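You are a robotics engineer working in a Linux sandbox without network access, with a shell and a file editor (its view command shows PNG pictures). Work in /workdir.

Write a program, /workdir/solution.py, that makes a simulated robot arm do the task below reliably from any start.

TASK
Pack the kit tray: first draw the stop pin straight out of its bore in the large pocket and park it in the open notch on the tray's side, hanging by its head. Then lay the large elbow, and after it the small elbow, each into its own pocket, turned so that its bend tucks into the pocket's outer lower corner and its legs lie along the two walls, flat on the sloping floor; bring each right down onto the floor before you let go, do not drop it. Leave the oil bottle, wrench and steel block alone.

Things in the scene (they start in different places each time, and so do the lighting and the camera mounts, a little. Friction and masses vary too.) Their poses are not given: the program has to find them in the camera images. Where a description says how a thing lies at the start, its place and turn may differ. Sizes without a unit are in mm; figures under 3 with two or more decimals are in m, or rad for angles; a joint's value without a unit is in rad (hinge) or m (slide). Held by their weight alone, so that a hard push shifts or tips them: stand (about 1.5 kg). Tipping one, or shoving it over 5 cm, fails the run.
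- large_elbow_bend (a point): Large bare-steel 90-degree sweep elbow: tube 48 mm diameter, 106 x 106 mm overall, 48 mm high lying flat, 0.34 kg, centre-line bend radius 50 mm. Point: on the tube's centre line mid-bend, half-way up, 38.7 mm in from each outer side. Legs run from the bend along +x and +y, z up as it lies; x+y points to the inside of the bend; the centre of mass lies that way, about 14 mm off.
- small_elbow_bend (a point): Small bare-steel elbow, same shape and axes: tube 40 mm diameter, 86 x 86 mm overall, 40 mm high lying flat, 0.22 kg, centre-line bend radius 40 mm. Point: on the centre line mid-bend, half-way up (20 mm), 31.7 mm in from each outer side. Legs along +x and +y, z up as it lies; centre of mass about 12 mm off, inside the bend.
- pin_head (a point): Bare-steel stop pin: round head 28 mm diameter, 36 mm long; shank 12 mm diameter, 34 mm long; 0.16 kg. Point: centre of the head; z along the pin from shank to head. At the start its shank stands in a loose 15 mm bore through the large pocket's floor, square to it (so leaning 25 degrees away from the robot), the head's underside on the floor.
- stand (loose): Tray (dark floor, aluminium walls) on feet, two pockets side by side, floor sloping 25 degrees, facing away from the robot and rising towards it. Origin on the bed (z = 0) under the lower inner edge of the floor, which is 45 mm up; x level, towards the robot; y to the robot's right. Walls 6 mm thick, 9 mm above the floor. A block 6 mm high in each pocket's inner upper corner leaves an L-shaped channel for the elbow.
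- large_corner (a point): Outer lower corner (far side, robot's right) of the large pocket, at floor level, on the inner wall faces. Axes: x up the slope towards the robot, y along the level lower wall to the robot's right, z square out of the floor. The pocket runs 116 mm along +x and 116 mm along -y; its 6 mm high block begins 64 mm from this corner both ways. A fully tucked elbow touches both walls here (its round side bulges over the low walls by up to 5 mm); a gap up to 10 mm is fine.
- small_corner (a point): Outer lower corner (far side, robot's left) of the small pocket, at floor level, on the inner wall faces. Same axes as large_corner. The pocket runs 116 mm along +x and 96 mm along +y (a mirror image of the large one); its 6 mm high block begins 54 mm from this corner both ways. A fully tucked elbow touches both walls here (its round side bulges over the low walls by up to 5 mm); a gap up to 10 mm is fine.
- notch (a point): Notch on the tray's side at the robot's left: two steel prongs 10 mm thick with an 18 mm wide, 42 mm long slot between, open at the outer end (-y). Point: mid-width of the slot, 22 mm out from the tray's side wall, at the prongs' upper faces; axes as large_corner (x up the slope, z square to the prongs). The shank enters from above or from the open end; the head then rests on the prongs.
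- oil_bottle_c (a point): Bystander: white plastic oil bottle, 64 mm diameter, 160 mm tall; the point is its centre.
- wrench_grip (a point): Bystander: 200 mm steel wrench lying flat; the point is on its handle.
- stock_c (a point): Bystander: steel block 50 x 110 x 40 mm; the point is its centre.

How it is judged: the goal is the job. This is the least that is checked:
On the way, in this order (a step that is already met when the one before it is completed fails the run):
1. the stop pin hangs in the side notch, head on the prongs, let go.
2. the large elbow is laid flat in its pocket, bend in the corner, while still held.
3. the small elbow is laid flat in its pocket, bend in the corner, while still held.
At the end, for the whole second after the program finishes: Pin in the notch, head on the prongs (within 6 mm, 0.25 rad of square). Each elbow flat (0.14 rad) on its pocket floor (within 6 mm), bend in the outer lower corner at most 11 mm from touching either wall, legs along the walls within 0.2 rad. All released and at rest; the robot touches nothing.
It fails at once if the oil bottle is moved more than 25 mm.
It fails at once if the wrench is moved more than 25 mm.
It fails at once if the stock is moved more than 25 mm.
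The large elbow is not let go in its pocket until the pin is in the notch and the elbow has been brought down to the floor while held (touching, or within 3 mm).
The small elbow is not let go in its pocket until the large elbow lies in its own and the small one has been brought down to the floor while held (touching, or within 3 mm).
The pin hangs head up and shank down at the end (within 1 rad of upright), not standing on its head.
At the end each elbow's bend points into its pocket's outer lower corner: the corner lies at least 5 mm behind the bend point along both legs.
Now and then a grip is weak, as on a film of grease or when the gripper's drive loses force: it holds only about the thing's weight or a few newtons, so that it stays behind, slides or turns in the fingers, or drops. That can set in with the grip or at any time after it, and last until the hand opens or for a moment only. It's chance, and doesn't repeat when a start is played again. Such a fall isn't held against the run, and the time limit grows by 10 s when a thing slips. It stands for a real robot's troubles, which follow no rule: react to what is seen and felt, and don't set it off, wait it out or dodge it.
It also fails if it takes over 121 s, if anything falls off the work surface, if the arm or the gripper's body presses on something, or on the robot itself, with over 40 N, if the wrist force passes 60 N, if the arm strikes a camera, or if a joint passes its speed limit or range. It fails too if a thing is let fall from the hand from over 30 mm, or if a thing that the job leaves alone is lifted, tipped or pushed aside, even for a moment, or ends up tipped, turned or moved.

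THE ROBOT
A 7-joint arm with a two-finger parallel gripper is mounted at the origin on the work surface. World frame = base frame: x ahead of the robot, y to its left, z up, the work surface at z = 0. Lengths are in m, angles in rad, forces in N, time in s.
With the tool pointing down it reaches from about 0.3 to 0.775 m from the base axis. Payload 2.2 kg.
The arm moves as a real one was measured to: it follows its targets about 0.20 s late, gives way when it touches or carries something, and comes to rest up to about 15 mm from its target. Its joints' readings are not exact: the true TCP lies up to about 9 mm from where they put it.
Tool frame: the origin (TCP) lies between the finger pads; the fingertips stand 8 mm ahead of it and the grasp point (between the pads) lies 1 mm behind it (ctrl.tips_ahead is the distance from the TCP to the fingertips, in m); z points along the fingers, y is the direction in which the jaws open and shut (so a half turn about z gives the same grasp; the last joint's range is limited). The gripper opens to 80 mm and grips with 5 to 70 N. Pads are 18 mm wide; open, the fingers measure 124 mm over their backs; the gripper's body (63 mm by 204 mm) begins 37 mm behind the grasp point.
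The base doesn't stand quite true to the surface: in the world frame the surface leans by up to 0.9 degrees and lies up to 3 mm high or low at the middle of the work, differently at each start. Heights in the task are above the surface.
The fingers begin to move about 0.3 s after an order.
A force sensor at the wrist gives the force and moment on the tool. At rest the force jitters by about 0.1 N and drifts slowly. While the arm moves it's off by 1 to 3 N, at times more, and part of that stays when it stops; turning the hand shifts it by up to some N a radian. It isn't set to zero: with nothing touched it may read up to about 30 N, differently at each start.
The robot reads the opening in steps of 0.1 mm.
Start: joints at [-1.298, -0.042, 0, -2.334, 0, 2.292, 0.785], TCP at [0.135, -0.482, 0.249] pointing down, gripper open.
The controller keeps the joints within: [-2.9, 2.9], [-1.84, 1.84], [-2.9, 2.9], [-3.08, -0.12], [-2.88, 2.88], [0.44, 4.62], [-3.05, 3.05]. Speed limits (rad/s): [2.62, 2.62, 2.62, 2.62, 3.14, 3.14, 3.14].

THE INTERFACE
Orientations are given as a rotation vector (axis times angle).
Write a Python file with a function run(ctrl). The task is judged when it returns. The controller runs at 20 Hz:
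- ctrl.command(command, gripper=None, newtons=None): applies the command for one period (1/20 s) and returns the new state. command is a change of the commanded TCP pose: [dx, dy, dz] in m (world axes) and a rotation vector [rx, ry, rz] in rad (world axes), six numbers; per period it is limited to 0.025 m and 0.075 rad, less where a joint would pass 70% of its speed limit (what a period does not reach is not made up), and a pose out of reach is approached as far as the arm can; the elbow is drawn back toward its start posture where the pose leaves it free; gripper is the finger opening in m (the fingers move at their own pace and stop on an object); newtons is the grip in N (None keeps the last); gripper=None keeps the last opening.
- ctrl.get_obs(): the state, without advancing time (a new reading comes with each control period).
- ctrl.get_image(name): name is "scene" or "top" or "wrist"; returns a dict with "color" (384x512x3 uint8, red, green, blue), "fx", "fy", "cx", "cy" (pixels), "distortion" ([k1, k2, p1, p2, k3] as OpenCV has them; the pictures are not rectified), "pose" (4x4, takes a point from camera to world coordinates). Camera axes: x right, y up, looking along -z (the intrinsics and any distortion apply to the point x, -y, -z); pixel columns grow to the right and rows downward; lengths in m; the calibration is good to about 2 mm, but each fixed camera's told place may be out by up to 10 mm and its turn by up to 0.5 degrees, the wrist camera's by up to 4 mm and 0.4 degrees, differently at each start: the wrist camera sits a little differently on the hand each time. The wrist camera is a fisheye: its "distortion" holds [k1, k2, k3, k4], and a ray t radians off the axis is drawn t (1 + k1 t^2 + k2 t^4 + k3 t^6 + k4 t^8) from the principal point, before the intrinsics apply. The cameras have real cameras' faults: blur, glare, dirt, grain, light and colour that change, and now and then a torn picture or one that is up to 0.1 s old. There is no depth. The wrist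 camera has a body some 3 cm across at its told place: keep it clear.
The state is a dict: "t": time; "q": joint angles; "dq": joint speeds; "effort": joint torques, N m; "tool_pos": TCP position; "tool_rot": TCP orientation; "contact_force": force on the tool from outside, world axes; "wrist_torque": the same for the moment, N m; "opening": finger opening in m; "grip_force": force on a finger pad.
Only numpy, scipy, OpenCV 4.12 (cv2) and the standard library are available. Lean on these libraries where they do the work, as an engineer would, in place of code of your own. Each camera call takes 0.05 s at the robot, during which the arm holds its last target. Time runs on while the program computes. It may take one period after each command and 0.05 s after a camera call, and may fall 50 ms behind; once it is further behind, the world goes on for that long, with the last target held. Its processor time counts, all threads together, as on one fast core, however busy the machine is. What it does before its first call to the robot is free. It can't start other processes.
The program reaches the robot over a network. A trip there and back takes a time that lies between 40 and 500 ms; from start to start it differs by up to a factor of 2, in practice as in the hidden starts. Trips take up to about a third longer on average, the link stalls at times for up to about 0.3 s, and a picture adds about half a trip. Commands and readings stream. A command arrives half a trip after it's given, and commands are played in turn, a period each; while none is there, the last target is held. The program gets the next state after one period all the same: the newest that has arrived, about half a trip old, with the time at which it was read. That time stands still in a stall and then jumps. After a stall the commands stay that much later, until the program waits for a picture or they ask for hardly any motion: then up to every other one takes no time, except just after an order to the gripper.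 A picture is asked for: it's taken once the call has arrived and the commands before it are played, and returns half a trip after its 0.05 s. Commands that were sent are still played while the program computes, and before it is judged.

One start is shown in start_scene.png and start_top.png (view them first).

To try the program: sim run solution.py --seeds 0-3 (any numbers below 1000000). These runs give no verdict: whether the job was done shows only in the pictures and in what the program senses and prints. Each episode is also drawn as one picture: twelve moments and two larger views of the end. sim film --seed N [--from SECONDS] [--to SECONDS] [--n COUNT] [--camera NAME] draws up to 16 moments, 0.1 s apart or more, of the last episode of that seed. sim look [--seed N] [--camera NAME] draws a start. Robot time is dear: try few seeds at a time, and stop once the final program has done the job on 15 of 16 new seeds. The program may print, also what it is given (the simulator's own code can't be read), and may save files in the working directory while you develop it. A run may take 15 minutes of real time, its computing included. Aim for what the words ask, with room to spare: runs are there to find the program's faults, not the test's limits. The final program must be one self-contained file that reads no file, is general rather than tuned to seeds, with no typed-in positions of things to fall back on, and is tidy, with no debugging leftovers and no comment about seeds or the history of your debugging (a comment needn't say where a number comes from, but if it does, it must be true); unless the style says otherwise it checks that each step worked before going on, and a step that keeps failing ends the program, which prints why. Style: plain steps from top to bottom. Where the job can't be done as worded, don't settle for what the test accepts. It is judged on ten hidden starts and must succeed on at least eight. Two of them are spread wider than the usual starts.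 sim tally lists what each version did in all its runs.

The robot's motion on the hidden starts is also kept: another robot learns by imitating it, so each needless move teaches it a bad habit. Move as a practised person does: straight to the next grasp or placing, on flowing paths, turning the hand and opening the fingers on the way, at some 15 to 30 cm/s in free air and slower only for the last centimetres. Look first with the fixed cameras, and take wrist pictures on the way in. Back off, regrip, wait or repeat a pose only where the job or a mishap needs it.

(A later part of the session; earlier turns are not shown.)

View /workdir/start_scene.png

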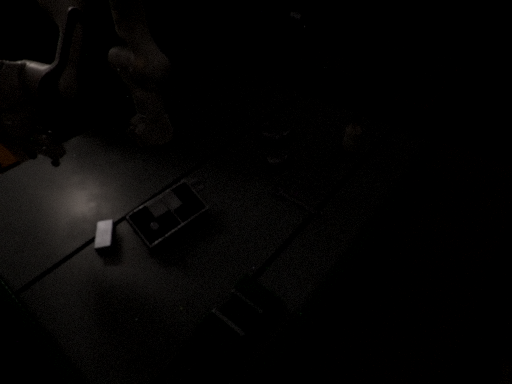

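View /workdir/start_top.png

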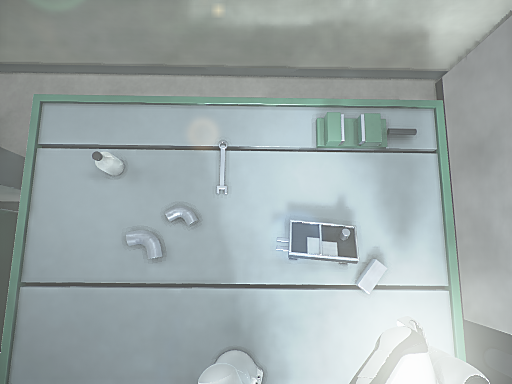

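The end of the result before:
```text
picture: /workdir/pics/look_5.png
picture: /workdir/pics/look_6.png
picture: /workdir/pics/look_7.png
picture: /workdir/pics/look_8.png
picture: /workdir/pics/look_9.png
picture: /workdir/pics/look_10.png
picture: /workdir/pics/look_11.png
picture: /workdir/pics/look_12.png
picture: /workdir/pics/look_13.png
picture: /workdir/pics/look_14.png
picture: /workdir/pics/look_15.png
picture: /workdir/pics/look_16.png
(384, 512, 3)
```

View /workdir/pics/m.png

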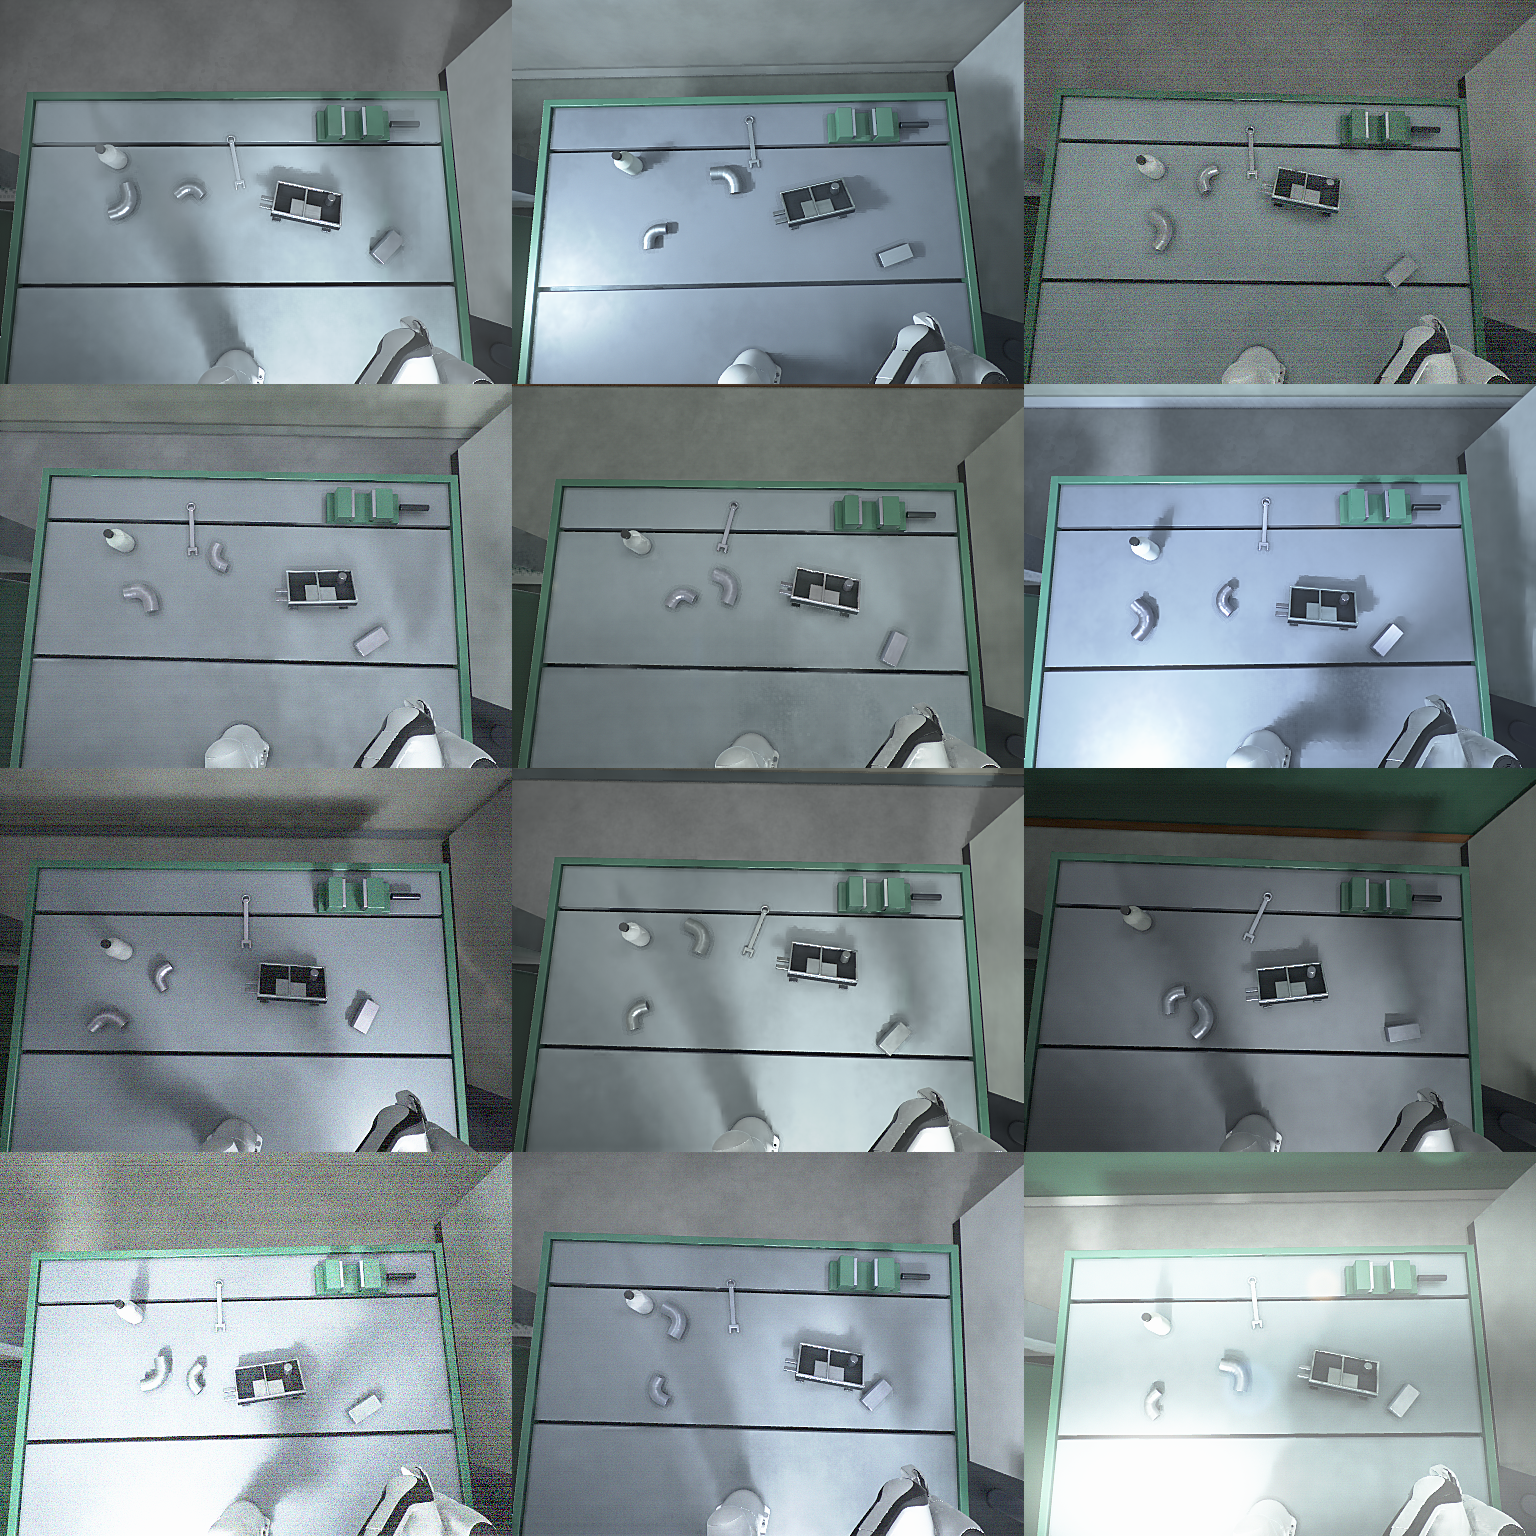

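```bash
cd /workdir; cat > dev/ex1.py <<'E'
import pickle, os, numpy as np
from scipy.spatial.transform import Rotation as Ro
def hit(im,u,v,z):
    d=im['pose'][:3,:3]@np.array([(u-im['cx'])/im['fx'],-(v-im['cy'])/im['fy'],-1]); o=im['pose'][:3,3]
    return o+d*(z-o[2])/d[2]
def run(ctrl):
    log=[];pics=[]
    o=ctrl.get_obs(); S={'p':o['tool_pos'].copy(),'R':Ro.from_rotvec(o['tool_rot'])}
    top=ctrl.get_image('top'); pics.append(('top',top,o))
    def step(p,R,g=None):
        o=ctrl.command(np.r_[p-S['p'],(R*S['R'].inv()).as_rotvec()],gripper=g); S['p']=p;S['R']=R
        log.append((p,R.as_rotvec(),o))
    def go(p,R,T,hold=14,g=None):
        p0,R0=S['p'],S['R'];n=int(T*20);rv=(R*R0.inv()).as_rotvec()
        for i in range(1,n+1):
            s=i/n;s=s*s*(3-2*s);step(p0+s*(p-p0),Ro.from_rotvec(s*rv)*R0,g)
        for i in range(hold): step(p,R)
    def pic(n):
        pics.append((n,ctrl.get_image('wrist'),ctrl.get_obs()))
    c=hit(top,306,205,0.08); yaw=-0.2
    down=Ro.from_rotvec([np.pi,0,0])
    T=Ro.from_euler('z',yaw)*Ro.from_euler('y',25,degrees=True); n=T.apply([0,0,1]); R=T*down
    go(c+n*0.14+T.apply([0.03,-0.08,0]),R,2.2);pic('a')
    go(c+n*0.08+T.apply([0.03,-0.08,0]),R,0.8);pic('b')
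    go(c+n*0.08+T.apply([0.0,0,0]),R,0.8,g=0.05);pic('c')
    go(c+n*0.07+T.apply([0.0,0.13,0]),R,1,g=0.028);pic('d')
    go(c+n*0.07+T.apply([0.0,0.13,0]),T*Ro.from_euler('z',-0.8)*down,1,g=0.0);pic('e')
    e=hit(top,189,189,0.02)
    go(e+[0,0,0.12],Ro.from_euler('z',1.4)*down,2.6,g=0.08);pic('f')
    go(e+[0,0,0.06],Ro.from_euler('z',1.4)*down,0.8);pic('g')
    go(e+[0,0,0.17],Ro.from_euler('z',1.4)*down,0.8,hold=0);pic('h')
    pickle.dump((log,pics),open('data/ex1.pkl','wb'))
E
sim run dev/ex1.py --seeds 0; cat > dev/v1.py <<'E'
import pickle,cv2,numpy as np
from scipy.spatial.transform import Rotation as Ro
np.set_printoptions(precision=1,suppress=True,linewidth=200)
log,pics=pickle.load(open('data/ex1.pkl','rb'))
ims=[p[1]['color'][:,:,::-1] for p in pics]
cv2.imwrite('pics/m.png',np.vstack([np.hstack(ims[i*3:i*3+3]) for i in range(3)]))
for p,r,o in log[::2]:
    print('%.2f'%o['t'],p*1e3,(o['tool_pos']-p)*1e3,(Ro.from_rotvec(o['tool_rot'])*Ro.from_rotvec(r).inv()).as_rotvec()*57.3,o['contact_force'],'%.1f'%(o['opening']*1e3))
np.set_printoptions(precision=4)
for n,im,o in pics:
    T=np.eye(4);T[:3,:3]=Ro.from_rotvec(o['tool_rot']).as_matrix();T[:3,3]=o['tool_pos']
    M=np.linalg.inv(T)@im['pose'];print(n,M[:3,3],Ro.from_matrix(M[:3,:3]).as_rotvec(),o['t'])
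E
python3 dev/v1.py
```

View /workdir/pics/m.png

```text
seed 0: ran (19.12 s)
  peaks (forces smoothed over 0.04 s; joint_speed as a share of its limit): {'wrist_N': 1.22, 'joint_speed': 0.47}
seed 0 drawn, picture: /workdir/pics/film_3_0.png
1 run
0.28 [ 135.6 -481.4  249.5] [-0.7 -0.2  0.1] [-0.  -0.  -0.1] [  5.2   9.6 -16.4] 80.5
0.38 [ 141.3 -479.6  248.9] [-6.4 -2.   0.7] [-0.2 -0.3 -0.8] [  5.2   9.7 -16.5] 80.5
0.48 [ 152.2 -476.2  247.6] [-17.3  -5.4   2. ] [-0.6 -0.7 -2.2] [  5.2   9.6 -16.6] 80.5
0.58 [ 167.7 -471.4  245.9] [-32.7 -10.2   3.8] [-1.2 -1.3 -4.2] [  4.4   9.8 -16.8] 80.5
0.68 [ 187.4 -465.2  243.6] [-50.1 -15.7   6. ] [-1.9 -2.1 -6.4] [  3.3   9.9 -16.3] 80.5
0.78 [ 210.5 -458.   241. ] [-66.5 -20.7   8.2] [-2.7 -3.  -8.6] [  2.8   9.6 -16.1] 80.5
0.88 [ 236.7 -449.9  238. ] [-80.3 -23.5   9.6] [ -3.2  -3.9 -10.4] [  3.1   8.7 -17. ] 80.5
0.98 [ 265.3 -440.9  234.7] [-91.7 -24.5  10.2] [ -3.5  -4.7 -11.8] [  3.1   8.9 -17.9] 80.5
1.08 [ 295.9 -431.4  231.2] [-101.4  -25.    11.2] [ -3.8  -5.3 -12.8] [  3.9  11.4 -15.9] 80.5
1.18 [ 327.8 -421.4  227.5] [-109.4  -25.6   12.8] [ -4.1  -5.7 -13.7] [  4.7   9.2 -16.4] 80.5
1.28 [ 360.5 -411.2  223.8] [-115.6  -26.    14.5] [ -4.3  -6.  -14.4] [  2.5  10.  -15.9] 80.5
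1.38 [ 393.5 -400.9  220. ] [-120.2  -26.    16. ] [ -4.4  -6.2 -14.9] [  5.1  12.  -16. ] 80.5
1.48 [ 426.2 -390.7  216.3] [-123.   -25.5   17.2] [ -4.5  -6.3 -15.1] [  4.8  10.5 -15.4] 80.5
1.58 [ 458.1 -380.8  212.6] [-124.   -24.5   18.2] [ -4.5  -6.3 -15.1] [  3.8  11.1 -15.6] 80.5
1.68 [ 488.6 -371.2  209.1] [-123.1  -23.    18.9] [ -4.4  -6.2 -14.9] [  3.6   9.5 -16.7] 80.5
1.78 [ 517.2 -362.3  205.9] [-120.1  -21.1   19.2] [ -4.3  -6.  -14.7] [  1.4  10.7 -16.9] 80.5
1.88 [ 543.4 -354.1  202.9] [-114.8  -18.6   19.1] [ -4.3  -5.6 -14.3] [  4.7   9.3 -16.7] 80.5
1.98 [ 566.6 -346.9  200.2] [-107.4  -15.6   18.6] [ -4.1  -5.2 -13.6] [  3.9   9.1 -15.9] 80.5
2.08 [ 586.2 -340.8  198. ] [-97.9 -12.3  17.5] [ -3.8  -4.7 -12.4] [  3.6   9.5 -16.2] 80.5
2.18 [ 601.7 -336.   196.2] [-86.   -8.4  16.1] [ -3.3  -4.2 -10.9] [  2.5   9.9 -16.8] 80.5
2.28 [ 612.6 -332.6  194.9] [-71.8  -3.9  14.3] [-2.6 -3.5 -9. ] [  5.3  11.2 -15.3] 80.5
2.38 [ 618.3 -330.8  194.3] [-56.    1.1  11.5] [-1.8 -2.6 -6.9] [  3.4   8.5 -16.3] 80.5
2.48 [ 619.1 -330.5  194.2] [-40.3   6.8   6.1] [-0.7 -1.3 -4.7] [  3.5   9.  -15.8] 80.5
2.58 [ 619.1 -330.5  194.2] [-27.4  11.3  -0.7] [ 0.1 -0.  -2.8] [  3.5   9.6 -15.9] 80.5
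2.68 [ 619.1 -330.5  194.2] [-15.5  11.8  -4.5] [ 0.3  0.4 -1.6] [  4.1   9.6 -17.4] 80.5
2.78 [ 619.1 -330.5  194.2] [-7.4  9.6 -4.1] [ 0.1  0.3 -1.1] [  5.1   9.6 -17.2] 80.5
2.88 [ 619.1 -330.5  194.2] [-4.   6.4 -3. ] [-0.2  0.1 -0.8] [  3.8   8.7 -15.8] 80.5
2.98 [ 619.1 -330.5  194.2] [-3.1  3.2 -2. ] [-0.5  0.1 -0.7] [  3.6   8.8 -15.6] 80.5
3.08 [ 619.1 -330.5  194.2] [-2.9  0.6 -1.4] [-0.8  0.1 -0.6] [  4.1   9.7 -15.7] 80.5
3.51 [ 618.8 -330.5  193.6] [-1.8 -0.8 -0.7] [-1.3  0.2 -0.4] [  3.4   9.4 -16.1] 80.5
3.61 [ 616.8 -330.1  189.2] [ 0.4 -1.1  3.8] [-1.3  0.2 -0.4] [  3.1   9.4 -16.1] 80.5
3.71 [ 613.3 -329.4  181.6] [ 3.9 -1.8 11.4] [-1.3  0.2 -0.4] [  3.2   9.2 -16.1] 80.5
3.81 [ 609.  -328.5  172.1] [ 8.1 -2.7 20.8] [-1.3  0.2 -0.4] [  3.2   9.2 -16.1] 80.5
3.91 [ 604.3 -327.6  161.9] [12.3 -3.7 30.2] [-1.2  0.3 -0.5] [  3.8   9.2 -15.6] 80.5
4.01 [ 600.  -326.7  152.4] [16.  -4.4 35.2] [-1.   0.4 -0.5] [  3.4  10.  -14.9] 80.5
4.11 [ 596.5 -326.   144.8] [18.9 -5.2 32.5] [-1.   0.3 -0.4] [  4.3   8.8 -14.9] 80.5
4.21 [ 594.5 -325.6  140.4] [18.9 -5.6 23.9] [-1.   0.3 -0.3] [  4.6   8.8 -15.3] 80.5
4.31 [ 594.2 -325.5  139.8] [15.8 -5.3 12.2] [-1.   0.4 -0.2] [  3.6   9.3 -16.7] 80.5
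4.41 [ 594.2 -325.5  139.8] [11.9 -4.7  2.3] [-0.9  0.6 -0.1] [  2.6  10.1 -16.2] 80.5
4.51 [ 594.2 -325.5  139.8] [ 8.1 -4.1 -4.3] [-0.8  0.7 -0.1] [  3.6   9.2 -16.7] 80.5
4.61 [ 594.2 -325.5  139.8] [ 5.2 -3.7 -7. ] [-0.8  0.9 -0.2] [  3.3   9.4 -16.2] 80.5
4.71 [ 594.2 -325.5  139.8] [ 3.6 -3.3 -6.7] [-0.8  0.9 -0.2] [  3.1   8.9 -15.8] 80.5
4.81 [ 594.2 -325.5  139.8] [ 3.  -2.9 -5.2] [-0.8  0.9 -0.3] [  3.2   8.8 -16.1] 80.5
4.91 [ 594.2 -325.5  139.8] [ 2.7 -2.5 -4. ] [-0.9  0.9 -0.4] [  3.8   9.1 -15.9] 80.5
5.33 [ 594.1 -324.6  140. ] [ 2.2 -3.  -4.1] [-0.9  1.  -0.4] [  3.3   9.1 -15.9] 80.5
5.43 [ 593.2 -317.8  141. ] [ 3.  -9.8 -5.2] [-0.9  1.  -0.4] [  3.3   9.2 -16.1] 80.5
5.53 [ 591.7 -306.1  142.8] [  4.5 -21.5  -7. ] [-0.9  1.  -0.4] [  3.4   9.  -16.1] 80.5
5.63 [ 589.8 -291.4  145. ] [  6.4 -35.9  -9.2] [-0.9  1.  -0.4] [  3.    9.  -15.9] 80.5
5.73 [ 587.8 -275.8  147.3] [  8.7 -49.2 -11.9] [-0.8  0.8 -0.3] [  4.1   8.  -14.9] 80.5
5.83 [ 585.9 -261.1  149.6] [ 11.  -57.3 -14.1] [-0.5  0.7  0. ] [  3.8   7.8 -16.3] 77.1
5.93 [ 584.4 -249.4  151.3] [ 13.1 -58.1 -15.1] [-0.3  0.6  0.6] [  4.7   8.9 -15. ] 68.0
6.03 [ 583.6 -242.6  152.4] [ 14.3 -50.4 -14.1] [-0.2  0.6  1. ] [  3.8   8.8 -15.6] 58.2
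6.13 [ 583.5 -241.7  152.5] [ 14.1 -35.4 -11.4] [-0.3  0.7  1.2] [  2.6   8.9 -15.8] 51.2
6.23 [ 583.5 -241.7  152.5] [ 12.8 -20.5  -8.4] [-0.4  0.8  1.4] [  2.4   9.  -15.6] 50.1
6.33 [ 583.5 -241.7  152.5] [10.8 -9.2 -5.6] [-0.5  0.9  1.5] [  2.6   9.4 -14.9] 50.1
6.43 [ 583.5 -241.7  152.5] [ 8.4 -3.1 -3.7] [-0.6  1.   1.6] [  2.9   9.8 -15.9] 50.0
6.53 [ 583.5 -241.7  152.5] [ 6.2 -1.8 -2.8] [-0.5  1.   1.5] [  2.8   8.9 -15.6] 50.0
6.63 [ 583.5 -241.7  152.5] [ 4.4 -2.4 -2.8] [-0.5  1.   1.4] [  3.1   9.3 -15.7] 50.0
6.73 [ 583.5 -241.7  152.5] [ 3.4 -3.1 -3.2] [-0.5  1.1  1.2] [  3.4   9.1 -15.8] 50.0
7.16 [ 583.6 -240.8  152.4] [ 2.5 -4.5 -3.9] [-0.4  1.   1. ] [  3.3   9.6 -15.6] 50.0
7.26 [ 584.8 -233.9  152. ] [  1.3 -11.4  -3.4] [-0.4  1.   1. ] [  3.2   9.4 -16. ] 50.0
7.36 [ 586.8 -221.7  151.1] [ -0.8 -23.7  -2.5] [-0.4  1.   1. ] [  3.4   9.4 -16. ] 50.0
7.46 [ 589.6 -205.6  150. ] [ -3.4 -39.5  -1.4] [-0.4  1.   1. ] [  3.2   9.3 -15.8] 50.0
7.56 [ 592.7 -187.2  148.7] [ -6.  -55.5  -0.4] [-0.2  1.   1. ] [  3.6   9.  -16. ] 50.0
7.66 [ 595.9 -168.   147.3] [ -7.7 -67.7   0.1] [-0.1  0.9  1. ] [  2.8   8.  -15.9] 46.6
7.76 [ 599.  -149.6  146. ] [ -8.1 -73.8   0.2] [-0.1  0.9  1. ] [  2.8   8.9 -15. ] 37.5
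7.86 [ 601.8 -133.5  144.9] [ -7.2 -72.7  -0.1] [-0.2  0.9  1.1] [  4.4   8.8 -14.4] 29.6
7.96 [ 603.8 -121.2  144. ] [ -5.3 -64.7  -0.6] [-0.3  0.9  1.3] [  3.2   9.5 -16. ] 28.2
8.06 [ 605.  -114.4  143.5] [ -2.8 -50.8  -1.4] [-0.4  1.   1.4] [  3.5  10.  -16.6] 28.1
8.16 [ 605.1 -113.5  143.4] [ -0.  -32.9  -2.4] [-0.5  1.   1.5] [  2.4   9.3 -15.9] 27.9
8.26 [ 605.1 -113.5  143.4] [  2.1 -17.5  -3.3] [-0.6  1.   1.6] [  4.4   9.3 -16. ] 27.9
8.36 [ 605.1 -113.5  143.4] [ 3.3 -7.  -3.9] [-0.7  1.   1.6] [  3.2   8.5 -15.7] 27.9
8.46 [ 605.1 -113.5  143.4] [ 3.7 -2.2 -4.2] [-0.8  1.   1.7] [  3.2  10.  -15.7] 27.9
8.56 [ 605.1 -113.5  143.4] [ 3.6 -1.8 -4.3] [-0.8  1.   1.6] [  3.6   9.1 -15.8] 27.9
8.66 [ 605.1 -113.5  143.4] [ 3.5 -1.9 -4.2] [-0.8  1.   1.5] [  3.4   8.9 -16.1] 27.9
8.76 [ 605.1 -113.5  143.4] [ 3.5 -2.  -4.1] [-0.7  1.   1.5] [  3.7   9.3 -15.9] 27.9
9.18 [ 605.1 -113.5  143.4] [ 3.3 -2.5 -4.1] [-0.5  1.   1.6] [  3.3   9.  -15.8] 27.9
9.28 [ 605.1 -113.5  143.4] [ 3.3 -2.6 -4.1] [0.5 0.8 3.8] [  3.3   9.1 -15.8] 27.9
9.38 [ 605.1 -113.5  143.4] [ 3.3 -2.6 -4.1] [2.4 0.5 7.8] [  3.4   9.2 -15.9] 27.9
9.48 [ 605.1 -113.5  143.4] [ 3.3 -2.6 -4.1] [ 4.8  0.  12.8] [  3.4   9.1 -15.7] 27.9
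9.58 [ 605.1 -113.5  143.4] [ 3.2 -3.  -4.2] [ 7.1 -0.4 17.5] [  3.6   9.2 -15.8] 27.9
9.68 [ 605.1 -113.5  143.4] [ 3.  -3.8 -4.2] [ 8.9 -0.7 21. ] [  4.    8.8 -15.5] 24.6
9.78 [ 605.1 -113.5  143.4] [ 2.8 -4.4 -4.3] [ 9.9 -0.9 22.8] [  3.5   9.3 -15.9] 15.5
9.88 [ 605.1 -113.5  143.4] [ 2.7 -4.4 -4.3] [ 9.9 -0.9 22.8] [  3.1   9.  -16.1] 5.7
9.98 [ 605.1 -113.5  143.4] [ 2.7 -4.  -4.4] [ 9.  -0.7 21.1] [  2.5  10.5 -16.7] 0.7
10.08 [ 605.1 -113.5  143.4] [ 2.7 -3.5 -4.4] [ 7.3 -0.4 17.5] [  4.4  10.5 -16.1] 0.4
10.18 [ 605.1 -113.5  143.4] [ 2.7 -3.1 -4.3] [ 4.8  0.1 12.3] [  3.9  10.7 -16.3] 0.4
10.28 [ 605.1 -113.5  143.4] [ 2.7 -2.9 -4.2] [2.6 0.5 7.7] [  3.8   9.3 -16.4] 0.4
10.38 [ 605.1 -113.5  143.4] [ 2.7 -2.9 -4.2] [1.  0.8 4.3] [  4.2   9.9 -16.5] 0.4
10.48 [ 605.1 -113.5  143.4] [ 2.6 -2.9 -4.2] [0.2 0.9 2.6] [  4.8  10.  -16.2] 0.4
10.58 [ 605.1 -113.5  143.4] [ 2.6 -2.9 -4.2] [-0.2  1.   1.9] [  4.3   9.9 -16.1] 0.4
10.68 [ 605.1 -113.5  143.4] [ 2.6 -2.9 -4.2] [-0.3  1.   1.6] [  4.8   9.9 -15.9] 0.4
10.78 [ 605.1 -113.5  143.4] [ 2.6 -2.9 -4.2] [-0.4  1.   1.4] [  4.2   9.6 -16.1] 0.4
11.21 [ 605.2 -113.1  143.4] [ 2.6 -3.3 -4.2] [-0.5  1.   1.1] [  4.4  10.  -16.4] 0.4
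11.31 [ 605.3 -110.7  143.4] [ 2.5 -5.7 -4.2] [-0.8  1.2 -0.1] [  4.3   9.9 -16.4] 0.4
11.41 [ 605.5 -106.1  143.4] [  2.3 -10.3  -4.1] [-1.2  1.5 -2.3] [  4.5   9.7 -16.3] 0.4
11.51 [605.8 -99.5 143.3] [  2.  -16.7  -4. ] [-1.9  1.8 -5.4] [  4.4   9.7 -16.6] 0.4
11.61 [606.2 -91.1 143.2] [  1.8 -23.6  -4. ] [-2.6  2.3 -9.4] [  3.9   9.2 -16.1] 0.4
11.71 [606.7 -81.  143. ] [  2.1 -29.3  -4.2] [ -3.3   2.7 -13.6] [  4.3   9.  -15.9] 3.8
11.81 [607.2 -69.4 142.9] [  2.6 -33.9  -4.5] [ -3.5   3.1 -17.4] [  3.8   9.1 -15.9] 13.0
11.91 [607.8 -56.7 142.7] [  3.  -39.1  -4.7] [ -3.7   3.5 -20.6] [  5.4   9.3 -15.5] 22.8
12.01 [608.5 -42.8 142.6] [  3.3 -44.3  -4.9] [ -4.    3.8 -23.2] [  4.    8.5 -17.3] 32.8
12.11 [609.2 -28.1 142.4] [  3.7 -48.6  -5.1] [ -4.3   4.  -25.5] [  4.4   8.9 -16.3] 42.8
12.21 [609.9 -12.7 142.2] [  4.1 -51.7  -5.2] [ -4.7   4.3 -27.3] [  4.1   7.9 -15.4] 52.8
12.31 [610.7   3.1 142. ] [  4.5 -53.6  -5.3] [ -5.    4.4 -28.7] [  4.3   9.1 -16.1] 62.8
12.41 [611.4  19.3 141.8] [  4.8 -54.8  -5.3] [ -5.2   4.5 -29.7] [  2.4  10.6 -16.6] 72.8
12.51 [612.2  35.5 141.6] [  5.  -55.4  -5.4] [ -5.3   4.6 -30.4] [  2.6  11.5 -17.1] 79.0
12.61 [613.   51.6 141.4] [  5.2 -55.5  -5.4] [ -5.4   4.6 -30.8] [  2.4  11.1 -15.8] 79.9
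12.71 [613.7  67.5 141.2] [  5.2 -55.1  -5.3] [ -5.3   4.6 -30.8] [  2.5   7.2 -15.5] 79.9
12.81 [614.4  82.9 141. ] [  5.1 -54.1  -5.2] [ -5.2   4.6 -30.5] [  2.2   9.1 -16. ] 80.1
12.91 [615.1  97.6 140.9] [  4.9 -52.4  -5.1] [ -5.    4.5 -29.8] [  3.1   8.2 -17.1] 80.1
13.01 [615.8 111.4 140.7] [  4.7 -50.1  -5. ] [ -4.8   4.4 -28.8] [  3.4   6.4 -16.2] 80.1
13.11 [616.4 124.2 140.5] [  4.4 -47.1  -4.8] [ -4.5   4.2 -27.3] [  3.1   9.1 -16.4] 80.1
13.21 [617.  135.7 140.4] [  4.1 -43.6  -4.7] [ -4.1   4.1 -25.6] [  3.6   7.2 -15.8] 80.1
13.31 [617.4 145.8 140.3] [  3.8 -39.4  -4.5] [ -3.6   3.8 -23.5] [  3.5   7.4 -17. ] 80.1
13.41 [617.8 154.3 140.2] [  3.5 -34.6  -4.4] [ -3.1   3.5 -21. ] [  4.1   8.1 -16.7] 80.1
13.51 [618.1 160.9 140.1] [  3.4 -29.3  -4.3] [ -2.6   3.2 -18.2] [  2.8   8.5 -16.8] 80.1
13.61 [618.4 165.5 140. ] [  3.4 -23.4  -4.3] [ -2.    2.7 -15. ] [  2.9   7.5 -17.2] 80.1
13.71 [618.5 167.9 140. ] [  3.5 -17.   -4.3] [ -1.5   2.2 -11.5] [  2.6   7.1 -16.8] 80.1
13.81 [618.5 168.2 140. ] [  3.7 -10.3  -4.3] [-1.   1.7 -7.7] [  2.5   6.4 -16. ] 80.1
13.91 [618.5 168.2 140. ] [ 3.9 -5.1 -4.2] [-0.6  1.2 -4.6] [  3.    6.3 -16.3] 80.1
14.01 [618.5 168.2 140. ] [ 4.  -1.6 -4.2] [-0.5  0.9 -2.5] [  3.4   6.9 -15.9] 80.1
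14.11 [618.5 168.2 140. ] [ 3.9  0.5 -4.2] [-0.4  0.7 -1.4] [  3.6   7.2 -16. ] 80.1
14.21 [618.5 168.2 140. ] [ 4.1  0.9 -4.4] [-0.5  0.6 -0.9] [  3.8   6.9 -16.3] 80.1
14.31 [618.5 168.2 140. ] [ 4.4  0.3 -5. ] [-0.7  0.6 -0.6] [  3.5   6.9 -16.3] 80.1
14.41 [618.5 168.2 140. ] [ 4.5 -0.1 -5.4] [-0.7  0.5 -0.5] [  3.8   6.6 -16.5] 80.1
14.83 [618.5 168.2 139.3] [ 4.7  0.1 -4.6] [-0.8  0.5 -0.4] [  3.4   6.6 -16.7] 80.1
14.93 [618.5 168.2 134.5] [4.7 0.2 0.4] [-0.9  0.5 -0.4] [  3.7   6.6 -16.7] 80.1
15.03 [618.5 168.2 126.1] [4.7 0.1 8.8] [-0.9  0.5 -0.4] [  3.7   6.6 -16.5] 80.1
15.13 [618.5 168.2 115.6] [ 4.8 -0.1 19.2] [-0.8  0.5 -0.4] [  3.3   6.8 -16.4] 80.1
15.23 [618.5 168.2 104.4] [ 4.6 -0.6 29.4] [-0.9  0.4 -0.4] [  4.1   6.7 -16.4] 80.1
15.33 [618.5 168.2  93.9] [ 3.4 -1.3 37. ] [-0.9  0.4 -0.4] [  3.3   7.  -16.8] 80.1
15.43 [618.5 168.2  85.5] [ 1.6 -1.7 39.8] [-1.   0.3 -0.4] [  4.    6.6 -16.2] 80.1
15.53 [618.5 168.2  80.7] [ 0.2 -1.8 35.9] [-1.   0.3 -0.4] [  3.2   6.3 -16.4] 80.1
15.63 [618.5 168.2  80. ] [-0.8 -1.9 25.7] [-1.   0.3 -0.4] [  4.2   6.4 -16.4] 80.1
15.73 [618.5 168.2  80. ] [-1.4 -2.1 14.7] [-1.   0.4 -0.4] [  5.1   7.  -16.3] 80.1
15.83 [618.5 168.2  80. ] [-2.1 -2.3  5.7] [-0.9  0.5 -0.4] [  4.1   7.2 -16.9] 80.1
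15.93 [618.5 168.2  80. ] [-2.7 -2.5  0.4] [-0.9  0.5 -0.4] [  3.8   7.1 -17.4] 80.1
16.03 [618.5 168.2  80. ] [-2.8 -2.6 -1. ] [-0.9  0.6 -0.4] [  3.7   6.8 -16.6] 80.1
16.13 [618.5 168.2  80. ] [-2.6 -2.4 -1.1] [-0.9  0.5 -0.4] [  3.7   7.  -16.4] 80.1
16.23 [618.5 168.2  80. ] [-2.6 -2.3 -1.3] [-0.9  0.5 -0.4] [  3.7   7.  -16.6] 80.1
16.66 [618.5 168.2  81.2] [-2.6 -2.2 -3.1] [-0.9  0.5 -0.4] [  3.6   7.  -16.4] 80.1
16.76 [618.5 168.2  90.2] [ -2.7  -2.1 -12. ] [-0.9  0.5 -0.4] [  3.6   7.2 -16.6] 80.1
16.86 [618.5 168.2 105.5] [ -2.6  -2.1 -27.4] [-0.9  0.5 -0.4] [  3.7   7.  -16.5] 80.1
16.96 [618.5 168.2 124.7] [ -2.6  -2.2 -46.6] [-0.8  0.5 -0.4] [  3.5   6.8 -16.7] 80.1
17.06 [618.5 168.2 145.3] [ -1.9  -2.  -65.9] [-0.7  0.4 -0.4] [  3.8   6.4 -16.9] 80.1
17.16 [618.5 168.2 164.5] [  0.5  -1.4 -78.7] [-0.5 -0.1 -0.4] [  3.3   7.8 -16.7] 80.1
17.26 [618.5 168.2 179.8] [  2.8  -0.9 -81. ] [-0.5 -0.4 -0.4] [  3.5   6.4 -17.5] 80.1
17.36 [618.5 168.2 188.8] [  4.6  -0.7 -70.7] [-0.5 -0.6 -0.4] [  3.1   6.  -17.7] 80.1
top [-0.3196 -0.3906 -0.9587] [-2.9575 -0.4225  0.0216] 0.0
a [ 0.0767 -0.0026 -0.0843] [2.0258 2.0246 0.3709] 3.4583
b [ 0.077  -0.0031 -0.0848] [2.0254 2.0242 0.3693] 5.2833
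c [ 0.0771 -0.0033 -0.0844] [2.0249 2.0228 0.3684] 7.1083
d [ 0.077  -0.0034 -0.0844] [2.0252 2.023  0.3684] 9.1333
e [ 0.077  -0.0031 -0.0844] [2.0257 2.0231 0.3694] 11.1583
f [ 0.0768 -0.003  -0.0842] [2.025  2.0251 0.3694] 14.7833
g [ 0.077  -0.0031 -0.0846] [2.0249 2.0241 0.3694] 16.6083
h [ 0.0774 -0.0021 -0.0666] [2.0266 2.0248 0.3724] 17.7333
```

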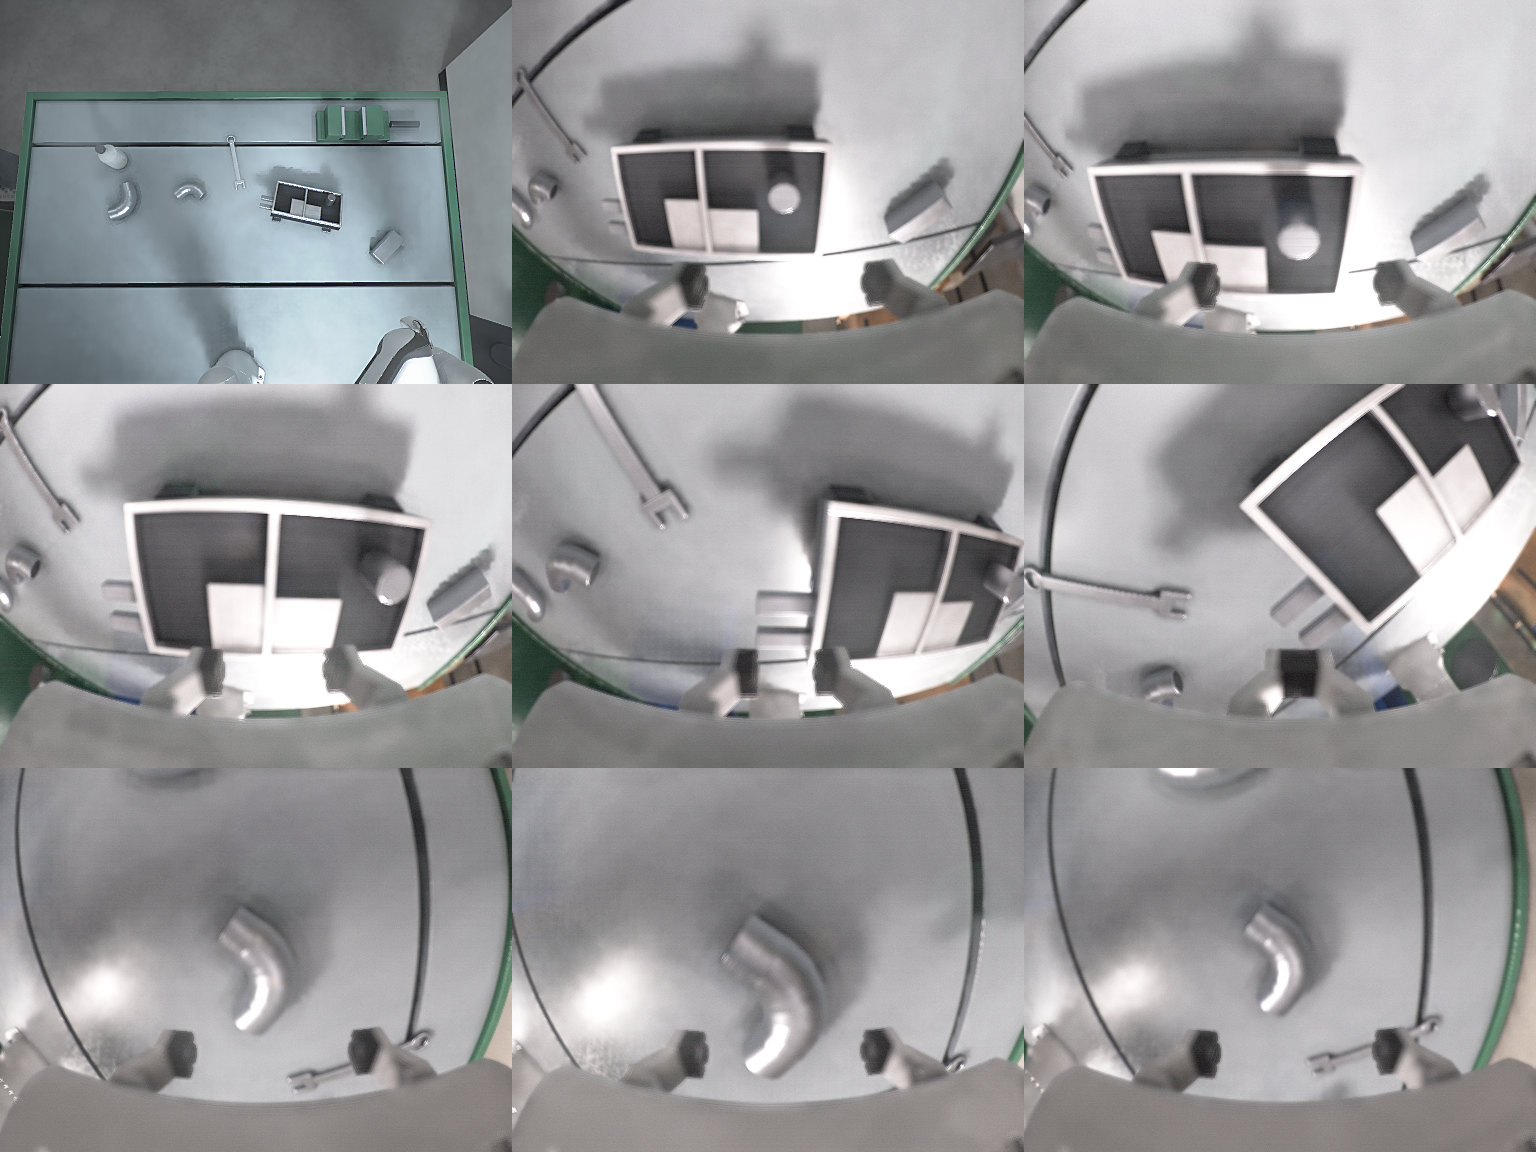

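```bash
cd /workdir; mkdir -p data/look; for i in $(seq 0 11); do cp pics/look_$((i+5)).png data/look/top_$i.png; done; for s in $(seq 0 39); do f=$(sim look --seed $s --camera wrist | awk '{print $2}'); mv $f data/look/wrist_$s.png; done; for s in $(seq 12 39); do f=$(sim look --seed $s --camera top | awk '{print $2}'); mv $f data/look/top_$s.png; done;  python3 -c "
import cv2,numpy as np
ims=[cv2.resize(cv2.imread(f'data/look/wrist_{i}.png')[240:340,110:440],None,fx=2.4,fy=2.4,interpolation=cv2.INTER_CUBIC) for i in range(12)]
cv2.imwrite('pics/m.png',np.vstack([np.hstack(ims[i*2:i*2+2]) for i in range(6)]))"
```

View /workdir/pics/m.png

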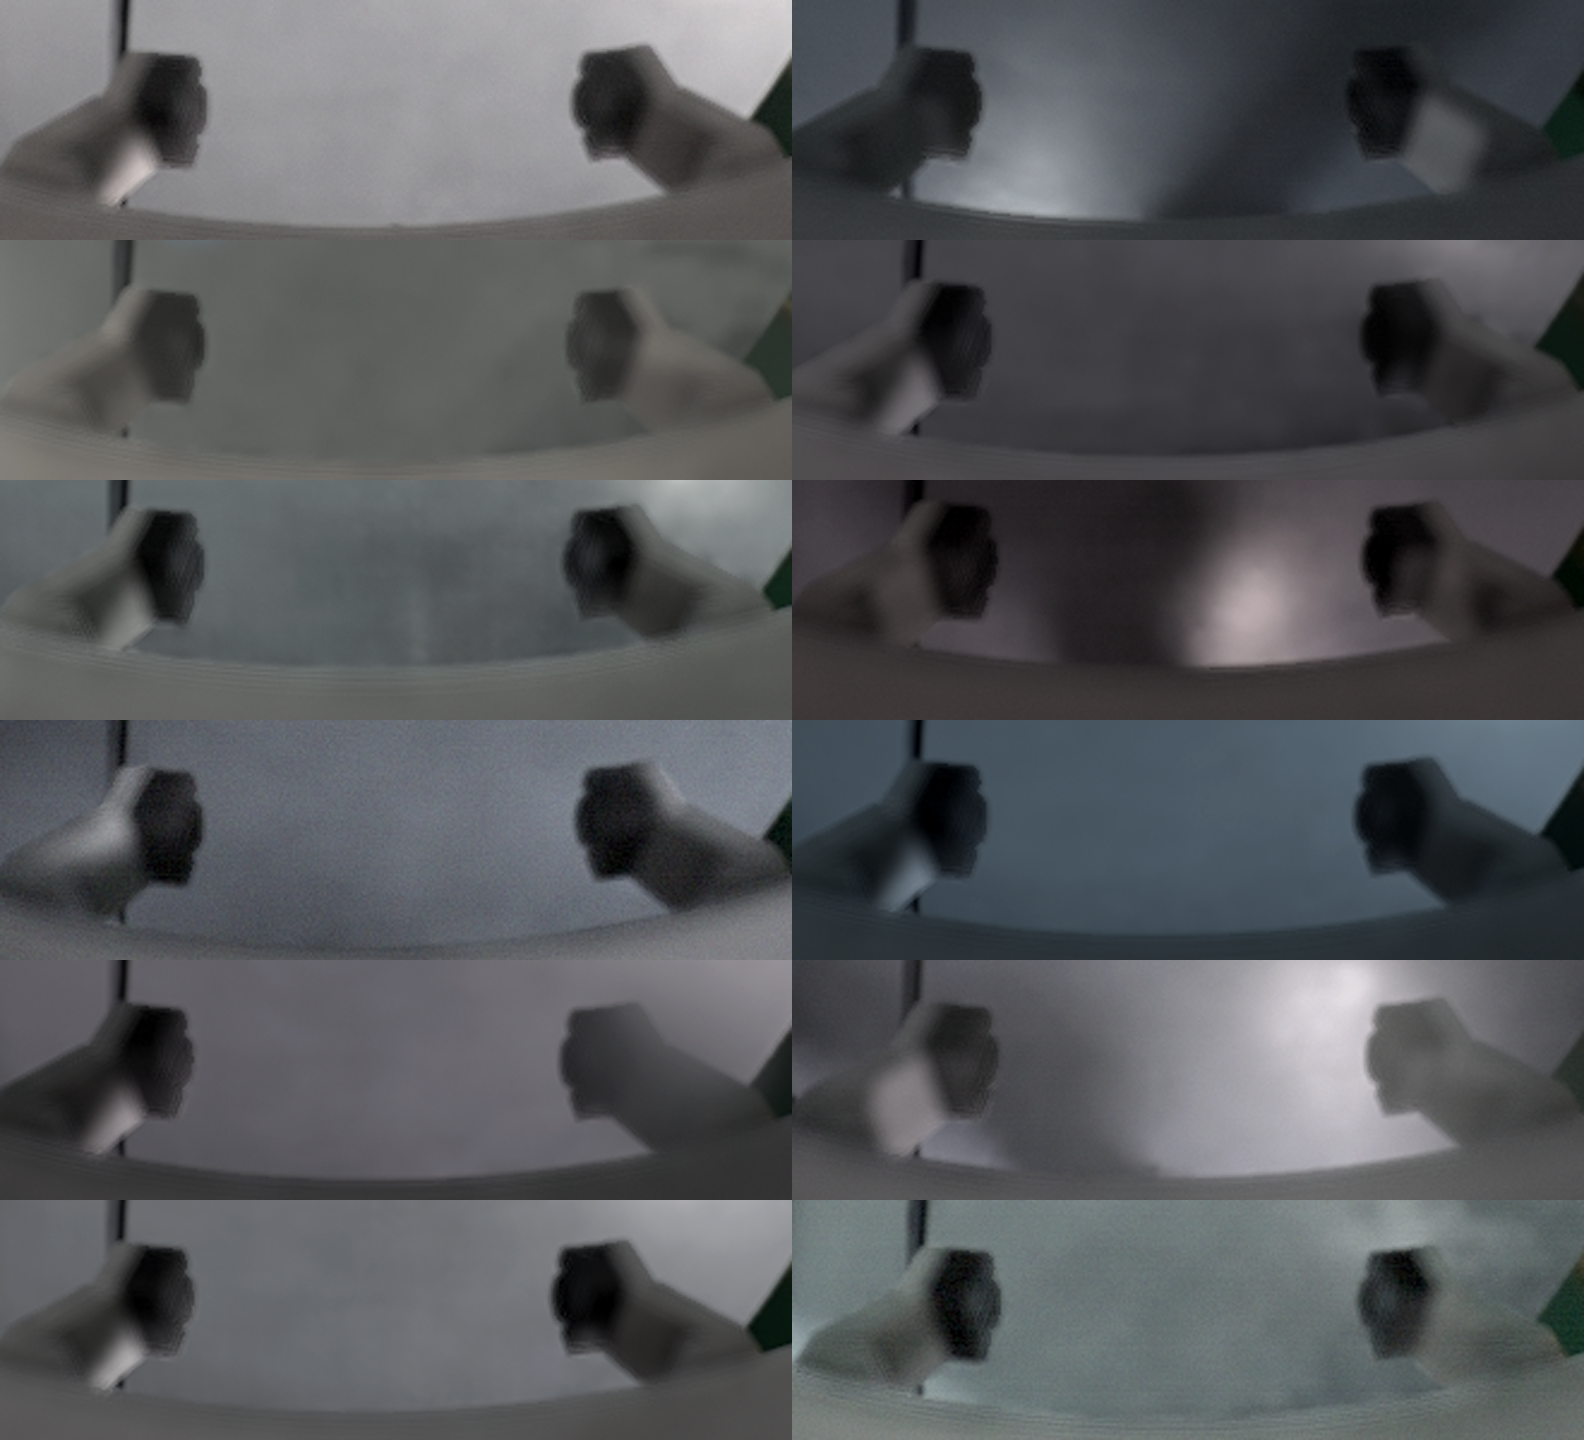

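```bash
cd /workdir; cat > dev/v2.py <<'E'
import cv2,numpy as np,pickle
def chroma(im,s):
    f=cv2.GaussianBlur(im.astype(np.float32),(0,0),s)+8; b,g,r=np.log(f).transpose(2,0,1)
    c=r-g+0.3*(b-g); c-=np.median(c); return np.clip(128+c*1200,0,255).astype(np.uint8)
rows=[]
for i in range(16):
    im=cv2.imread(f'data/look/top_{i}.png')[130:290,70:270]
    rows.append(cv2.resize(np.hstack([im,cv2.cvtColor(chroma(im,1.5),8)]),None,fx=1.2,fy=1.2))
A=np.vstack([np.hstack(rows[i*4:i*4+4]) for i in range(4)])
log,pics=pickle.load(open('data/ex1.pkl','rb'))
B=np.hstack([cv2.cvtColor(chroma(pics[k][1]['color'][:,:,::-1],1.2),8) for k in (3,6,7)])
B=cv2.resize(B,(A.shape[1],int(384*A.shape[1]/1536)))
cv2.imwrite('pics/m.png',np.vstack([A,B]))
for p,r,o in log[::25]: print(np.round(o['q'],2))
E
python3 dev/v2.py
```

View /workdir/pics/m.png

```text
[-1.3  -0.04  0.   -2.33 -0.    2.29  0.79]
[-1.07  0.11  0.18 -2.16 -0.08  2.12  0.81]
[-0.54  0.97  0.17 -0.89 -0.22  1.41  0.61]
[-0.5   1.    0.07 -0.94 -0.18  1.51  0.57]
[-0.46  0.91  0.02 -1.13 -0.13  1.6   0.57]
[-0.38  0.75  0.02 -1.37 -0.1   1.68  0.64]
[-0.22  0.71  0.04 -1.46 -0.04  1.72  0.8 ]
[-0.13  0.71 -0.07 -1.46  0.03  1.72  1.47]
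[-0.13  0.7  -0.03 -1.48  0.02  1.75  1.5 ]
[-0.03  0.57  0.2  -1.76 -0.2   2.13  0.44]
[ 0.03  0.55  0.26 -1.83 -0.2   2.34 -0.21]
[ 0.13  0.62  0.14 -1.86 -0.15  2.46 -0.25]
```

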